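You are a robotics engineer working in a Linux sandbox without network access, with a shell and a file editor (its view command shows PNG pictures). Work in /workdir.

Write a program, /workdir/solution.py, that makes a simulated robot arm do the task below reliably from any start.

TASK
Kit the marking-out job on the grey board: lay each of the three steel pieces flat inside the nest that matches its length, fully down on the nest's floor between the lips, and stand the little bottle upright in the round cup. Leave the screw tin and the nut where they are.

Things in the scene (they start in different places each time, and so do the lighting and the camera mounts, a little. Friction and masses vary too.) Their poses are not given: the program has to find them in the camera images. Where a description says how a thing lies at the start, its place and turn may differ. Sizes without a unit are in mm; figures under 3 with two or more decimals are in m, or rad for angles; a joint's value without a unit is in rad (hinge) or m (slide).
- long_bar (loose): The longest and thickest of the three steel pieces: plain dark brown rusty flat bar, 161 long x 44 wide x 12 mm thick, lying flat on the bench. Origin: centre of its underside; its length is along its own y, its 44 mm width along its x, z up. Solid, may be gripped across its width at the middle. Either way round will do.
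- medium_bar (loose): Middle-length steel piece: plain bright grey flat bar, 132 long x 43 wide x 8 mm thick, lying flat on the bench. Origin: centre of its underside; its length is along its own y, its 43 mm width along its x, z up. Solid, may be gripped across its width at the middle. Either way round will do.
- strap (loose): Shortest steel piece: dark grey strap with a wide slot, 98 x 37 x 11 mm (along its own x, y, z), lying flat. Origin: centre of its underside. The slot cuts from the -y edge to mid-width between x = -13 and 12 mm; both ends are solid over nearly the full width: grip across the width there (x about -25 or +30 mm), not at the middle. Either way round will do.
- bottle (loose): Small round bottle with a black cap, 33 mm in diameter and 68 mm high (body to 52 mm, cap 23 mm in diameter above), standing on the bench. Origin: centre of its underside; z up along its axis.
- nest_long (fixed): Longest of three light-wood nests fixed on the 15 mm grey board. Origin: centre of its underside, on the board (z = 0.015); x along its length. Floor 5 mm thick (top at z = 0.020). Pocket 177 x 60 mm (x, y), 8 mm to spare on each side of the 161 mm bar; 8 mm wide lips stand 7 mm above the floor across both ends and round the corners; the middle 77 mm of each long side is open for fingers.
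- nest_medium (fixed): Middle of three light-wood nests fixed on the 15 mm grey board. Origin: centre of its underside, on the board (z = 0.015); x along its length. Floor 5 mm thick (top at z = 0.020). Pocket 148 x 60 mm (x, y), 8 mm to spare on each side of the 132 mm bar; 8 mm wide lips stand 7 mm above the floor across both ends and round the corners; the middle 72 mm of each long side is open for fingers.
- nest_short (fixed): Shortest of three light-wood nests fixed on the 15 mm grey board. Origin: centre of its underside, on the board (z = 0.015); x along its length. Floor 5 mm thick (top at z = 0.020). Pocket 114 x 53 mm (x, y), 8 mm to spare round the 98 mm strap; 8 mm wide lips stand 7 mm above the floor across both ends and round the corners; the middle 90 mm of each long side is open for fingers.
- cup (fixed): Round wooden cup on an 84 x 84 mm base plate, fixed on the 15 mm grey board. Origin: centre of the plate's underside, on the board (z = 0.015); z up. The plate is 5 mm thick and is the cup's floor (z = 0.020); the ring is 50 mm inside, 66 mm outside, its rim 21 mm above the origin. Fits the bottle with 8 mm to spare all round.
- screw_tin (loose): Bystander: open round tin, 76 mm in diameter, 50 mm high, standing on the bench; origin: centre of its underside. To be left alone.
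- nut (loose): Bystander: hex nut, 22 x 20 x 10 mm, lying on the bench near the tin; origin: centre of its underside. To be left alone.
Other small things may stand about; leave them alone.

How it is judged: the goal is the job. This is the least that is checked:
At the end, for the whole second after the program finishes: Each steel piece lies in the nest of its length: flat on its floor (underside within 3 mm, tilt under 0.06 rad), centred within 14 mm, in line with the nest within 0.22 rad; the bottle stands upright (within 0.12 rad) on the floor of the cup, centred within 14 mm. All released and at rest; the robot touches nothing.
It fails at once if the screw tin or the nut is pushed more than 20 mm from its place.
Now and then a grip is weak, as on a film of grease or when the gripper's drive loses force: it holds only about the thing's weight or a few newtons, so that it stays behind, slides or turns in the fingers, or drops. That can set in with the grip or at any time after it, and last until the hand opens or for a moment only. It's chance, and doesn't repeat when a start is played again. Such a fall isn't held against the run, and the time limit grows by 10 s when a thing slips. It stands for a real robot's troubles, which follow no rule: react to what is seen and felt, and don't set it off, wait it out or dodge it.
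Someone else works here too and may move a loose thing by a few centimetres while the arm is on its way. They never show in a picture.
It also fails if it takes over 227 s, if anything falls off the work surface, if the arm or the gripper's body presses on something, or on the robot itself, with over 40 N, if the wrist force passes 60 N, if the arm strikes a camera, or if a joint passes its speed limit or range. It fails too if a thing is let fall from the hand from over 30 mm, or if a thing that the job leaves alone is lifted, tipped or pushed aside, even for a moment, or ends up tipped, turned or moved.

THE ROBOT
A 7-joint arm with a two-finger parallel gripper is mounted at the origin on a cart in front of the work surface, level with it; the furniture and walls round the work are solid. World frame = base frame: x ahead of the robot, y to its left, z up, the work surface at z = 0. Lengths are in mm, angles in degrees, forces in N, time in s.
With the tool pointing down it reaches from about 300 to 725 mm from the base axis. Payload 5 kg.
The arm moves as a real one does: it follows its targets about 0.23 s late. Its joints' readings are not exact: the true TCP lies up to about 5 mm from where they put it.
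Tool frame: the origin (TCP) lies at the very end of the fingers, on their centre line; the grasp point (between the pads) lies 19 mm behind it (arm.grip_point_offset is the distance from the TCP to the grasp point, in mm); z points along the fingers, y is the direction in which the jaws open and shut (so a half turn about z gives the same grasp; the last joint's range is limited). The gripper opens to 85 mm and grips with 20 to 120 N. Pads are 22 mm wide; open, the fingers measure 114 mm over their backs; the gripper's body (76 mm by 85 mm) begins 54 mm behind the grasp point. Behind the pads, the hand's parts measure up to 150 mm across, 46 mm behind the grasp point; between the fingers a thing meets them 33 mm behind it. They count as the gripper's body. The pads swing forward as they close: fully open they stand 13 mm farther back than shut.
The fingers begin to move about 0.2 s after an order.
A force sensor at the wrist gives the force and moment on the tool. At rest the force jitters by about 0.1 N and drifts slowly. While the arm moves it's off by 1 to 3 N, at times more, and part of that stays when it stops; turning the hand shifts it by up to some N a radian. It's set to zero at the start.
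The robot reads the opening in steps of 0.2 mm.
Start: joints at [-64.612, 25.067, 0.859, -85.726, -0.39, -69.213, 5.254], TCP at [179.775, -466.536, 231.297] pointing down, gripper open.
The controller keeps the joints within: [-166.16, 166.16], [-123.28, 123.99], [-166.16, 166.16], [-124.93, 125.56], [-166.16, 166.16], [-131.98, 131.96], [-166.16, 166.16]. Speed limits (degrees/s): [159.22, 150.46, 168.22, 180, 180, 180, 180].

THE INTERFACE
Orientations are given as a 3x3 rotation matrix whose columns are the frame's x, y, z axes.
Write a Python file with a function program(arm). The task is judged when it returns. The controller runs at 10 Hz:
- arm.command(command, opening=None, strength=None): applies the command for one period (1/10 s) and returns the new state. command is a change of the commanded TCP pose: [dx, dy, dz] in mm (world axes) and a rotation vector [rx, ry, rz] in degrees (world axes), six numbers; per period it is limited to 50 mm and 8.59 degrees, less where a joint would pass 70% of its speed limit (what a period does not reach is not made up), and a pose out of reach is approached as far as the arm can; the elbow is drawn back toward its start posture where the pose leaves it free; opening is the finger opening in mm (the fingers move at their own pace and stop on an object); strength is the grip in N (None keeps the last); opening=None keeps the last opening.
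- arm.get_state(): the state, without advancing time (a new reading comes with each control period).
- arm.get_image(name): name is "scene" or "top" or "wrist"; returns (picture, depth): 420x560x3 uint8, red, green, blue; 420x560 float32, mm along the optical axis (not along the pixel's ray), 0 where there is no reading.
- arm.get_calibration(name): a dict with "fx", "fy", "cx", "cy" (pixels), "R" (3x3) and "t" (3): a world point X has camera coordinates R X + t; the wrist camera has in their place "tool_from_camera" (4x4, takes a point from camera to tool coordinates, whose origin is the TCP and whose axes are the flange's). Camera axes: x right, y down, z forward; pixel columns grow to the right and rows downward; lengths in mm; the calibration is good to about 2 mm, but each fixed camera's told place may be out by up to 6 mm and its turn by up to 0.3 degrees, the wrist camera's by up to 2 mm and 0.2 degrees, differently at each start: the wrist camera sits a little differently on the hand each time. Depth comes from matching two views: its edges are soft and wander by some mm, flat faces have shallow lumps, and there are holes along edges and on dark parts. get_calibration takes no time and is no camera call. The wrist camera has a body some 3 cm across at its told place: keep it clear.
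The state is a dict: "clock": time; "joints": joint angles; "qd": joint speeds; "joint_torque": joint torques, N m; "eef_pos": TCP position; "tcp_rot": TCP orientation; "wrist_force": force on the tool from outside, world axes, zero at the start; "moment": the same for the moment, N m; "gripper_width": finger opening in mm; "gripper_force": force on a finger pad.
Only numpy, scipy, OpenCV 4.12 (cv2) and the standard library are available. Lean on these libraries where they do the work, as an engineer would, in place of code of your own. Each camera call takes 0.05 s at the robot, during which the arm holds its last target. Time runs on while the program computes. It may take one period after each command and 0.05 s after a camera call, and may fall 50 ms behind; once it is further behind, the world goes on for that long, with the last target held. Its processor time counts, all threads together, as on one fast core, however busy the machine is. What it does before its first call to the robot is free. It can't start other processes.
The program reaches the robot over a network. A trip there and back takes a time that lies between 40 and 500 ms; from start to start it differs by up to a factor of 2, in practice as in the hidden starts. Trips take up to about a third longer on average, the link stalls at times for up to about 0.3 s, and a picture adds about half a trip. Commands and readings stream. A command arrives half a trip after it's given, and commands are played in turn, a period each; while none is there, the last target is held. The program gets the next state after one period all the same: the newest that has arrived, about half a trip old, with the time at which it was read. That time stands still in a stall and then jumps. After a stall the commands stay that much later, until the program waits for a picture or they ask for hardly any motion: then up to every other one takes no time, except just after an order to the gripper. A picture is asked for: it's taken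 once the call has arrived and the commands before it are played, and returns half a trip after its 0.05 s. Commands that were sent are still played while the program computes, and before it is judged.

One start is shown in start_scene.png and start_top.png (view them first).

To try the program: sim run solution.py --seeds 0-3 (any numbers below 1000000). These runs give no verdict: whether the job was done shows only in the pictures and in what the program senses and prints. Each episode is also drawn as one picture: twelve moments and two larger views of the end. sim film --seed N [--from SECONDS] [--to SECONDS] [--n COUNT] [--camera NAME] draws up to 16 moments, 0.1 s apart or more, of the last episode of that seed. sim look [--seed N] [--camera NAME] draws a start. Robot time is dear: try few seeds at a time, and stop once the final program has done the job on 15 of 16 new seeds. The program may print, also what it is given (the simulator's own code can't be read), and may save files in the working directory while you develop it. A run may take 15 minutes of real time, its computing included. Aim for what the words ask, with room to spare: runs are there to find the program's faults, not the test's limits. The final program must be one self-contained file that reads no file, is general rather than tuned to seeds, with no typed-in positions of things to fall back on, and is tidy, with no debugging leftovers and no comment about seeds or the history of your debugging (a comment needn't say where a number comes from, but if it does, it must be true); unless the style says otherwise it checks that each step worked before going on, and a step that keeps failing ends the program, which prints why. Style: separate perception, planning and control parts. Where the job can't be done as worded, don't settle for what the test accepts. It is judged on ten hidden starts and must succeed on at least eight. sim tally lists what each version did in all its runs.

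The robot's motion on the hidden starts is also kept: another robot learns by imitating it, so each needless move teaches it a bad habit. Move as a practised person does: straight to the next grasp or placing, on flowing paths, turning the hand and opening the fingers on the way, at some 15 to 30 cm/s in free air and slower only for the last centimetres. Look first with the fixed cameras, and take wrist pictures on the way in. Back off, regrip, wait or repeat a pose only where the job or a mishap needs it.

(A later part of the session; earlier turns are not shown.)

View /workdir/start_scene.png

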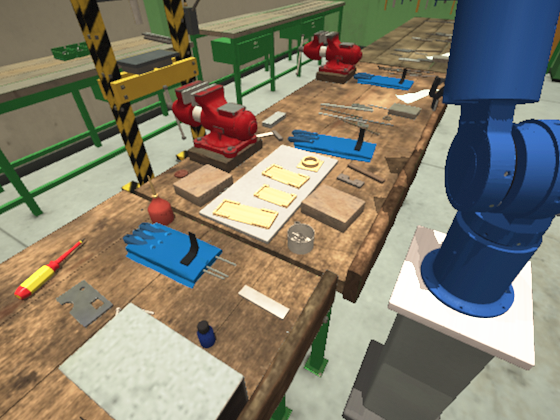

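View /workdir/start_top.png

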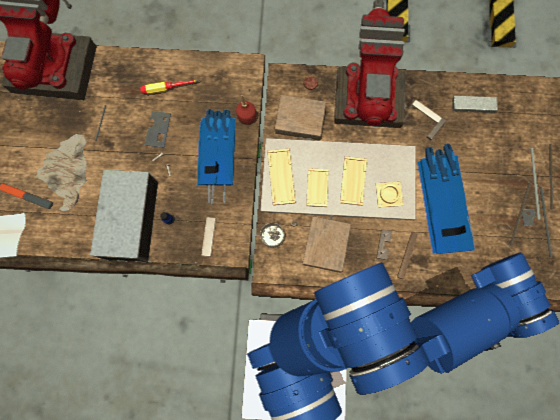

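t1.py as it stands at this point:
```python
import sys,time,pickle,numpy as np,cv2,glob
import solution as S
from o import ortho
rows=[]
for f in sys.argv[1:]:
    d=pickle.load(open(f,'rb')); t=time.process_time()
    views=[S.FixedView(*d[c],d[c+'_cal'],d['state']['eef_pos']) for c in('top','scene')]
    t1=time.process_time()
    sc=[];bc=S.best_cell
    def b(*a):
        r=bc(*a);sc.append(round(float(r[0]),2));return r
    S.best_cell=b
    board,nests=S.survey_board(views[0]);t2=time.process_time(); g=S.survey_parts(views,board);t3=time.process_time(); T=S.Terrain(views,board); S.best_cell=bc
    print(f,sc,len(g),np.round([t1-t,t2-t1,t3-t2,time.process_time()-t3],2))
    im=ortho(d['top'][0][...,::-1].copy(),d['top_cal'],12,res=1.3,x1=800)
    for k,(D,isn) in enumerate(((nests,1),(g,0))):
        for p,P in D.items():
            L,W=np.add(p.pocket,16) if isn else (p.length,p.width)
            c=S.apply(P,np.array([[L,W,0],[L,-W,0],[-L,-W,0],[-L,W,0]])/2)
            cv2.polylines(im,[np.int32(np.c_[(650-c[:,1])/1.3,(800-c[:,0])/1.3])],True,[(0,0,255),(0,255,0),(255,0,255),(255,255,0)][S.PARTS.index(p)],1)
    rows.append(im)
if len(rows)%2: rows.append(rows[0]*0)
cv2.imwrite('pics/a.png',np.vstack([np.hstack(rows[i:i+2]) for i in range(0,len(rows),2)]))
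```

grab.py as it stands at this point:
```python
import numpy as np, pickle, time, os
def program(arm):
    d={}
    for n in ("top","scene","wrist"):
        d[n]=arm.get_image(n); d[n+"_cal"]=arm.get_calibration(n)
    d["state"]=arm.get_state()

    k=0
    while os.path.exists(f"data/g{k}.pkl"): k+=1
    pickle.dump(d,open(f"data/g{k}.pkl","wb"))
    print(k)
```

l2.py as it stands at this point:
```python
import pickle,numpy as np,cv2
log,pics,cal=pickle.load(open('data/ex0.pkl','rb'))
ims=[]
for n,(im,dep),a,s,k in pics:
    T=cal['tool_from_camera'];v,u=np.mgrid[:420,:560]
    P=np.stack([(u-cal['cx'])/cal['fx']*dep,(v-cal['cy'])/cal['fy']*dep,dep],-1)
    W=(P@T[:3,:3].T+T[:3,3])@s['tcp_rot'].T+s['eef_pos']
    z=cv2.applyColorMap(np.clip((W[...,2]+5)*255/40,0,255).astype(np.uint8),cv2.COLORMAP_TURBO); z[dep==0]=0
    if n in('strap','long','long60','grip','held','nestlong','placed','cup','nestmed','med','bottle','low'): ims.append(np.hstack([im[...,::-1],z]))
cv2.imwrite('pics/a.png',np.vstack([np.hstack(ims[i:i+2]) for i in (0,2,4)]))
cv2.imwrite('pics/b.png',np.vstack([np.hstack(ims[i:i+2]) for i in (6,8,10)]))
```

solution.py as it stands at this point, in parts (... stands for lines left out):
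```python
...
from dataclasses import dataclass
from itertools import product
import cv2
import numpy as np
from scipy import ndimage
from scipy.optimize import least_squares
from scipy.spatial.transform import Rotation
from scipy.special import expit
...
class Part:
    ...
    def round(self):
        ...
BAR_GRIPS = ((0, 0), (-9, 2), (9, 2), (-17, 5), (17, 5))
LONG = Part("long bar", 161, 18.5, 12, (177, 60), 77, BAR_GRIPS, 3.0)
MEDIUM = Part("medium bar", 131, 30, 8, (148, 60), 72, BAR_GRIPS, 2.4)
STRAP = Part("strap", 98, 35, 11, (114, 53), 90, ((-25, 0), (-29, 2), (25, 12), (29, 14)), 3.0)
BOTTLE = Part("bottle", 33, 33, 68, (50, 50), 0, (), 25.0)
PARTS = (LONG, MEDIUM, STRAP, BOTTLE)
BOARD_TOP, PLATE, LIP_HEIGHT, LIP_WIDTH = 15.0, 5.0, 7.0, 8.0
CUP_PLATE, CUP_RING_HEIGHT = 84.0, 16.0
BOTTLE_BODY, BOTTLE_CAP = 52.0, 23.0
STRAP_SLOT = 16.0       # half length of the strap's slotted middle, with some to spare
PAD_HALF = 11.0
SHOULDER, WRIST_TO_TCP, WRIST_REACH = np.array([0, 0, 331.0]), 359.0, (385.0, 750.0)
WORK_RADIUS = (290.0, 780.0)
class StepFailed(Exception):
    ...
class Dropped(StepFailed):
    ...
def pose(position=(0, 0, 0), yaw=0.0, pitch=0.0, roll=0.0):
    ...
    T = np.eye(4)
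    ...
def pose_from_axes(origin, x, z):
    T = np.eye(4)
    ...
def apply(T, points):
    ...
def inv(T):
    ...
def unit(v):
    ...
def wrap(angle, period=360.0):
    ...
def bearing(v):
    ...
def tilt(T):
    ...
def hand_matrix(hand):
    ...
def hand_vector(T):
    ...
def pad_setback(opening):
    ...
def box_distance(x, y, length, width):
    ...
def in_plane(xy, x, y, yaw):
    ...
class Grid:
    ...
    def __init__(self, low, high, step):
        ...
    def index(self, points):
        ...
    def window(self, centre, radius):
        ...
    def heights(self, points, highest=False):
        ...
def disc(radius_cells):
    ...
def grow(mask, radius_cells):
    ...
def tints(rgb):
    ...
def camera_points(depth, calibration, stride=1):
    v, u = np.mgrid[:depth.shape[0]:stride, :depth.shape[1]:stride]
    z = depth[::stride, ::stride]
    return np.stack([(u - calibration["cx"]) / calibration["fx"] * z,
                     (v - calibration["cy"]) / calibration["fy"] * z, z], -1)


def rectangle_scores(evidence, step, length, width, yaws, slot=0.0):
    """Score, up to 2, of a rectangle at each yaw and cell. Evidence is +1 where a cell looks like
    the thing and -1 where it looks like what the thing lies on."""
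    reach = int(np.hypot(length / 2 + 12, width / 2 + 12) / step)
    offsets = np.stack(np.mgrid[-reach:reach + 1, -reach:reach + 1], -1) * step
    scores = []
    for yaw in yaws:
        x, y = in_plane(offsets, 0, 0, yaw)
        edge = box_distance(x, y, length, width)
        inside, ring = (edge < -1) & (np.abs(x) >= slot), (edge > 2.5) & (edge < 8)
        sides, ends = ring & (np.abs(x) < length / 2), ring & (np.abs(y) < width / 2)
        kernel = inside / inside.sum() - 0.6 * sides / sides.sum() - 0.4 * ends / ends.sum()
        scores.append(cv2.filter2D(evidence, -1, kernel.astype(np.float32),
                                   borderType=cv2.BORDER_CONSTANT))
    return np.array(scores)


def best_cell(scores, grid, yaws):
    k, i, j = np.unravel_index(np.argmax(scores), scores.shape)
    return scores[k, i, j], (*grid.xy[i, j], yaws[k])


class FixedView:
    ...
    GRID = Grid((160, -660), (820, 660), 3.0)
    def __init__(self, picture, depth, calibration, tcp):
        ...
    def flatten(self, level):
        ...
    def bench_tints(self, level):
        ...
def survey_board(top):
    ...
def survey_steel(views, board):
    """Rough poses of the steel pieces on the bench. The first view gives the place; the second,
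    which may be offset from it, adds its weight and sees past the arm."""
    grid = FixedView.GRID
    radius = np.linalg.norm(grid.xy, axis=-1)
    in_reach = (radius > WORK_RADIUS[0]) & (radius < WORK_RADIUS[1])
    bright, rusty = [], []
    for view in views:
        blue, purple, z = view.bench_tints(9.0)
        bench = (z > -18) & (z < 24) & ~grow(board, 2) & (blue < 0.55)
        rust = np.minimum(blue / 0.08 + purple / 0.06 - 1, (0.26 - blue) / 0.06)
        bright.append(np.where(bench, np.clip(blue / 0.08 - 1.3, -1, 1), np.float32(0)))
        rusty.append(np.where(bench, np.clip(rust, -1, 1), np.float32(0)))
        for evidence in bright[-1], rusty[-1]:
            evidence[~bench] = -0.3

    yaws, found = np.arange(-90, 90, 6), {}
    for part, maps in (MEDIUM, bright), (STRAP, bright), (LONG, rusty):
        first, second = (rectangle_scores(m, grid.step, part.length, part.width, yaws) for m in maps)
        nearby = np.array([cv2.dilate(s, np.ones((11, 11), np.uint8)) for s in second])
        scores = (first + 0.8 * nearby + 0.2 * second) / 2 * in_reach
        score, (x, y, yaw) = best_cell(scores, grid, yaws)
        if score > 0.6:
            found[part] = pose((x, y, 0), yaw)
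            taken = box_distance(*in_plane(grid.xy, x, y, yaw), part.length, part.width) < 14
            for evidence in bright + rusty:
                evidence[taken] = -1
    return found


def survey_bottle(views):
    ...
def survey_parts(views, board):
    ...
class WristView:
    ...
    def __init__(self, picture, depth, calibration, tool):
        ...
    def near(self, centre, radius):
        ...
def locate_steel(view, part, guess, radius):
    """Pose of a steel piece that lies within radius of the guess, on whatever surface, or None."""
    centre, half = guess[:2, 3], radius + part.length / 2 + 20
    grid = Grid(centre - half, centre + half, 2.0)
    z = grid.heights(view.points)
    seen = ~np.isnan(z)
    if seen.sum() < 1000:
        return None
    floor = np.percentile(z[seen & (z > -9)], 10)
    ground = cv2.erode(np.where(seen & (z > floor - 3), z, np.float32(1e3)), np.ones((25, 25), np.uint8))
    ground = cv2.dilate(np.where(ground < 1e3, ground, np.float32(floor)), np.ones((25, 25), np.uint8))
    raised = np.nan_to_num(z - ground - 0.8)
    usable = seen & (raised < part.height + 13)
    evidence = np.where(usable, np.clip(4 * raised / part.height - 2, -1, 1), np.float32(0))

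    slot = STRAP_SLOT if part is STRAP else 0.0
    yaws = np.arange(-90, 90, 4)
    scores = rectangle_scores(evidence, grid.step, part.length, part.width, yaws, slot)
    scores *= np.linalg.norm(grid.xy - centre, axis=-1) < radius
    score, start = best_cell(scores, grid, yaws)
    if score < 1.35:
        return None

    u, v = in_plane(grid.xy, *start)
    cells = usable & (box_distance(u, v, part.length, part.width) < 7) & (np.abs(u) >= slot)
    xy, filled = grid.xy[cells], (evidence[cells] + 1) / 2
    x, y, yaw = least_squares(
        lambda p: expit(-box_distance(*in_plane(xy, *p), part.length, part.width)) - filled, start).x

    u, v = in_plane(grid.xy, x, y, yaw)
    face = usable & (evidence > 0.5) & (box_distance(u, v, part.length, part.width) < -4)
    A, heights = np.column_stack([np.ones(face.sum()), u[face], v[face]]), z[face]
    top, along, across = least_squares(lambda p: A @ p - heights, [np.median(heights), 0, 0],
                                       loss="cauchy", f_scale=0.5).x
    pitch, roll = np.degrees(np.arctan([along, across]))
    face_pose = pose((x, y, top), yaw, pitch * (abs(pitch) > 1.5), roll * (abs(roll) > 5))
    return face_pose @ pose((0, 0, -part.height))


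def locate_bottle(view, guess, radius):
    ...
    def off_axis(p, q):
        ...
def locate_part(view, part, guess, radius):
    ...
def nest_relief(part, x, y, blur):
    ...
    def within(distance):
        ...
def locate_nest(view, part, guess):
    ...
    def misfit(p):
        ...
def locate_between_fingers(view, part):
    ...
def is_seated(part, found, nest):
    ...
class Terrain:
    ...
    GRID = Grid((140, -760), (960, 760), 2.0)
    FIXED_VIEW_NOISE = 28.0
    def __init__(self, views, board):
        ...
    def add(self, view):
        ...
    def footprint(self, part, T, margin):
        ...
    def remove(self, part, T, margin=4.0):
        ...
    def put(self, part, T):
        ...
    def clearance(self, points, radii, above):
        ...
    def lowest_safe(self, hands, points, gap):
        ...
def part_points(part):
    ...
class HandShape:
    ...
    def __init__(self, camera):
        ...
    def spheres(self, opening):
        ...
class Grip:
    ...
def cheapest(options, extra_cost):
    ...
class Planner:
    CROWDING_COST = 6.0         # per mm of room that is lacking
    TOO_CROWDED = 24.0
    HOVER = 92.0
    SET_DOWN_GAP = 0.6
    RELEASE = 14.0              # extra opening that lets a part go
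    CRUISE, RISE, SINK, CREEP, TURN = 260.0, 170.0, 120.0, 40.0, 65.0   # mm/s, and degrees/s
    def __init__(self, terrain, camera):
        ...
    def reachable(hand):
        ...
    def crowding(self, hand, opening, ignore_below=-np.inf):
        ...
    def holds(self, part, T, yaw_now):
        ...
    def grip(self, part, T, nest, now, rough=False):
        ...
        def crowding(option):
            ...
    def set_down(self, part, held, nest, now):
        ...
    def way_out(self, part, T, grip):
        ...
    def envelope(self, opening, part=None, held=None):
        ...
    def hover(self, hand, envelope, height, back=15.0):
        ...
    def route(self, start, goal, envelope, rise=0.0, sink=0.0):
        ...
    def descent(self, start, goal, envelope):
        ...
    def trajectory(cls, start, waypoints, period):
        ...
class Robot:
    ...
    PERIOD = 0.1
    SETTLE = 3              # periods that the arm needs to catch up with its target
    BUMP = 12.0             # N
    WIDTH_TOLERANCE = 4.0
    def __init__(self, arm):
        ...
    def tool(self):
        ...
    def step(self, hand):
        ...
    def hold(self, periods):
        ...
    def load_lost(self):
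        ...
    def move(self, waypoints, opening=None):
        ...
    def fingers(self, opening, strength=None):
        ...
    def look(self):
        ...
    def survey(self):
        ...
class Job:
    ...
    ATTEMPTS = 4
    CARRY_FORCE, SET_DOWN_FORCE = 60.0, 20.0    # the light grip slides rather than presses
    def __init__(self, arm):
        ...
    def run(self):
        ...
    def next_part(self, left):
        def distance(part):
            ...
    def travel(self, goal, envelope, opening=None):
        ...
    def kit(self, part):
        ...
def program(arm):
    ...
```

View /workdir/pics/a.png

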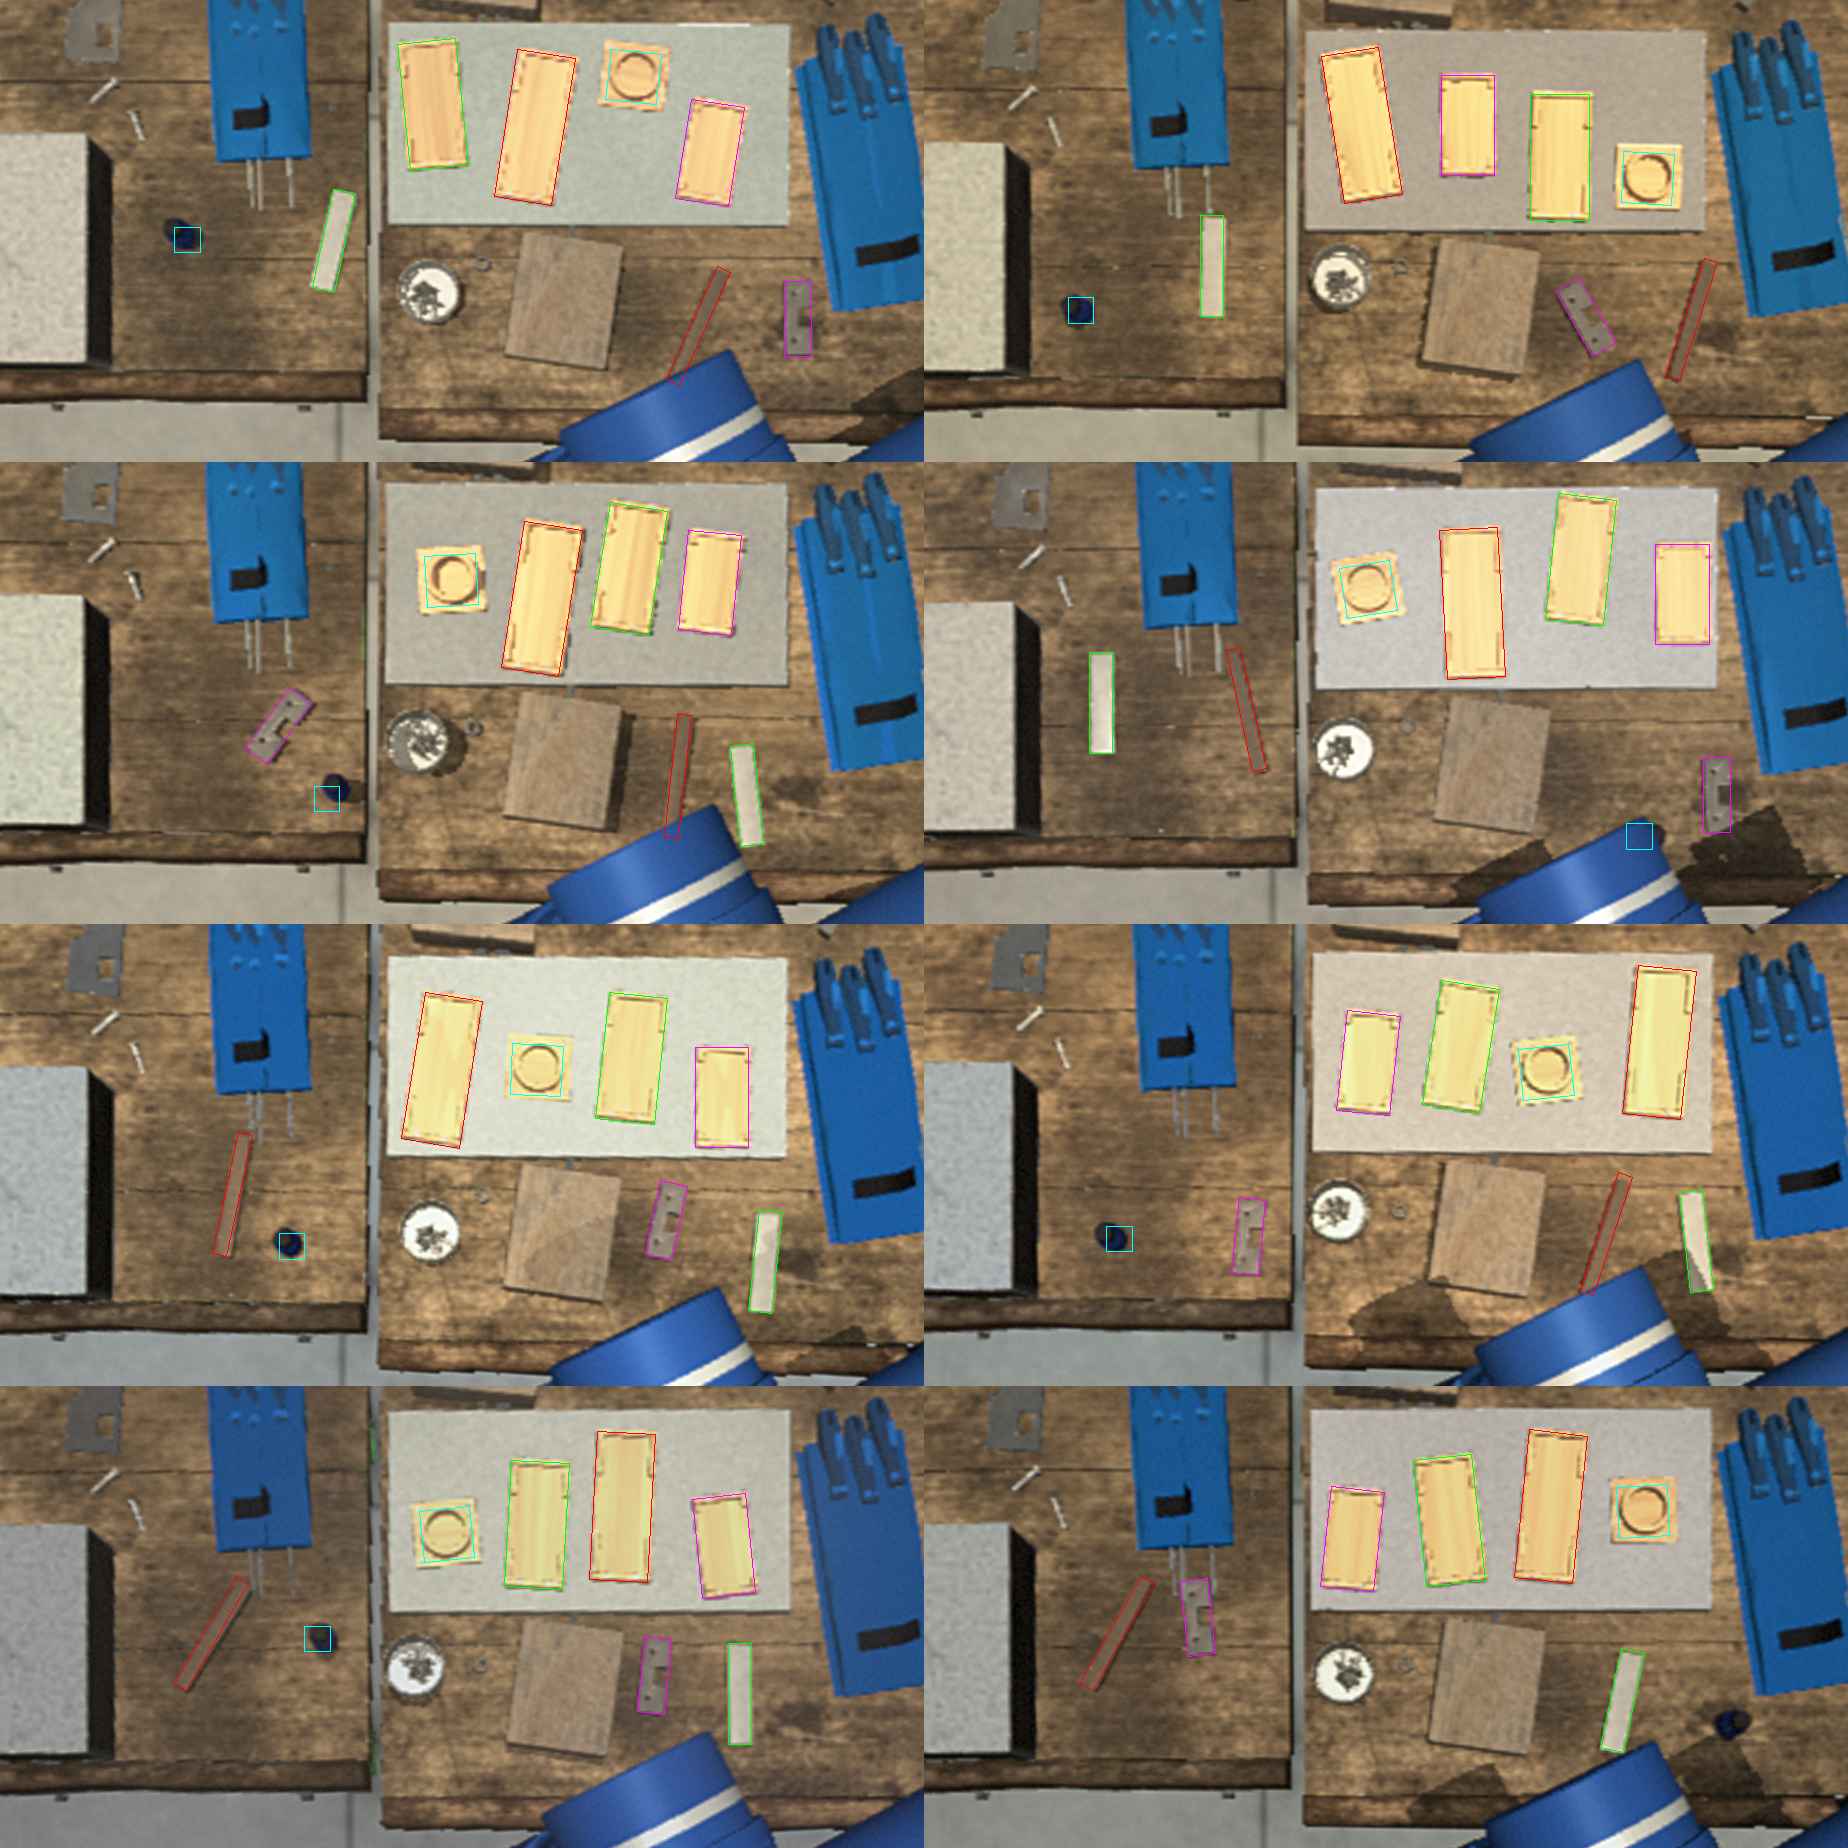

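```bash
cd /workdir; python3 - <<'E'
s=open('solution.py').read()
a=s.index("def rectangle_scores");b=s.index("def best_cell")
s=s[:a]+'''def rectangle_scores(evidence, step, length, width, yaws, allowed=True, slot=0.0):
    """Score, up to 2, of a rectangle at each yaw and allowed cell. Evidence is +1 where a cell
    looks like the thing and -1 where it looks like what the thing lies on. Only the likeliest
    centres are tried; the others score 0."""
    def lattice(xs, ys, weight):
        xy = np.array(list(product(xs, ys)))
        return np.column_stack([xy, np.full(len(xy), weight / len(xy))])

    along = np.linspace(-1, 1, 16) * (length / 2 - 3)
    across = np.linspace(-1, 1, 4) * (width / 2 - 3)
    both = np.array([-1, 1])
    probes = np.vstack([lattice(along[np.abs(along) >= slot], across, 1.0),
                        lattice(along, both * (width / 2 + 5), -0.6),
                        lattice(both * (length / 2 + 5), across, -0.4)])
    promise = np.where(allowed, cv2.blur(evidence, (int(width / step),) * 2), -1)
    centres = np.argpartition(-promise, 900, axis=None)[:900]
    i, j = np.unravel_index(centres[promise.flat[centres] > -0.3], evidence.shape)
    border = int((length + width) / 2 / step) + 3
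    padded = np.pad(cv2.GaussianBlur(evidence, (3, 3), 0), border)
    flat = np.ravel_multi_index((i + border, j + border), padded.shape)
    scores = np.zeros((len(yaws), *evidence.shape), np.float32)
    for k, yaw in enumerate(yaws):
        di, dj = np.rint(np.array(in_plane(probes, 0, 0, -yaw)) / step).astype(int)
        scores[k, i, j] = padded.take(flat[:, None] + di * padded.shape[1] + dj) @ probes[:, 2].astype(np.float32)
    return scores


'''+s[b:]
s=s.replace("first, second = (rectangle_scores(m, grid.step, part.length, part.width, yaws) for m in maps)","first, second = (rectangle_scores(m, grid.step, part.length, part.width, yaws, in_reach)\n                         for m in maps)")
s=s.replace("0.2 * second) / 2 * in_reach","0.2 * second) / 2")
s=s.replace("""    scores = rectangle_scores(evidence, grid.step, part.length, part.width, yaws, slot)
    scores *= np.linalg.norm(grid.xy - centre, axis=-1) < radius
""","""    allowed = np.linalg.norm(grid.xy - centre, axis=-1) < radius
    scores = rectangle_scores(evidence, grid.step, part.length, part.width, yaws, allowed, slot)
""")
open('solution.py','w').write(s)
E
OMP_NUM_THREADS=1 python3 t1.py data/g?.pkl
cat > t2.py <<'E'
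import pickle,numpy as np,cv2,solution as S
np.set_printoptions(suppress=True,precision=2,linewidth=200)
rows=[]
for k,c in ((7,(357,-395)),(2,(377,217)),(3,(330,-270)),(6,(478,236))):
    d=pickle.load(open(f'data/g{k}.pkl','rb')); r=[]
    for n in('top','scene'):
        v=S.FixedView(*d[n],d[n+'_cal'],d['state']['eef_pos']); b,p,z=v.flatten(26.); w=v.GRID.window(np.array(c),90)
        r+=[b[w]*150+100,p[w]*200+100,z[w]*2+40]
        m=(b[w]>.15)&(z[w]<130); print(k,n,m.sum(),m.any() and np.percentile(b[w][m],[25,50,90]),m.any() and np.percentile(p[w][m],[25,50,90]))
    rows.append(np.hstack(r))
cv2.imwrite('pics/b.png',cv2.resize(np.vstack(rows).clip(0,255).astype('u1'),None,fx=4,fy=4,interpolation=0))
E
python3 t2.py
```

View /workdir/pics/b.png

```text
data/g0.pkl [1.72, 1.69, 1.74, 1.76, 1.62, 1.3, 1.03] 4 [0.37 0.12 1.17 0.04]
data/g1.pkl [1.82, 1.73, 1.74, 1.85, 1.74, 1.12, 1.28] 4 [0.07 0.1  0.4  0.04]
data/g2.pkl [1.75, 1.76, 1.76, 1.83, 1.26, 1.45, 0.95] 4 [0.07 0.11 0.18 0.04]
data/g3.pkl [1.77, 1.72, 1.76, 1.78, 1.67, 1.2, 1.27] 4 [0.07 0.1  0.27 0.04]
data/g4.pkl [1.77, 1.75, 1.84, 1.72, 1.46, 1.29, 0.91] 4 [0.07 0.1  0.2  0.04]
data/g5.pkl [1.7, 1.8, 1.77, 1.79, 1.41, 1.47, 1.08] 4 [0.07 0.11 0.21 0.04]
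data/g6.pkl [1.75, 1.78, 1.77, 1.78, 1.57, 0.78, 0.85] 4 [0.08 0.11 0.21 0.05]
data/g7.pkl [1.75, 1.75, 1.78, 1.88, 1.38, 1.12, 0.98] 3 [0.07 0.1  0.18 0.03]
7 top 470 [0.51 0.52 0.65] [-0.68 -0.62  0.35]
7 scene 834 [0.26 0.34 0.36] [-0.03  0.    0.23]
2 top 54 [0.37 0.58 0.71] [0.26 0.3  0.41]
2 scene 161 [0.68 0.73 0.75] [0.34 0.37 0.4 ]
3 top 2 [0.18 0.21 0.25] [0.2  0.21 0.24]
3 scene 290 [0.59 0.67 0.72] [0.32 0.34 0.38]
6 top 53 [0.28 0.37 0.44] [0.32 0.36 0.44]
6 scene 164 [0.46 0.5  0.58] [0.45 0.48 0.51]
```

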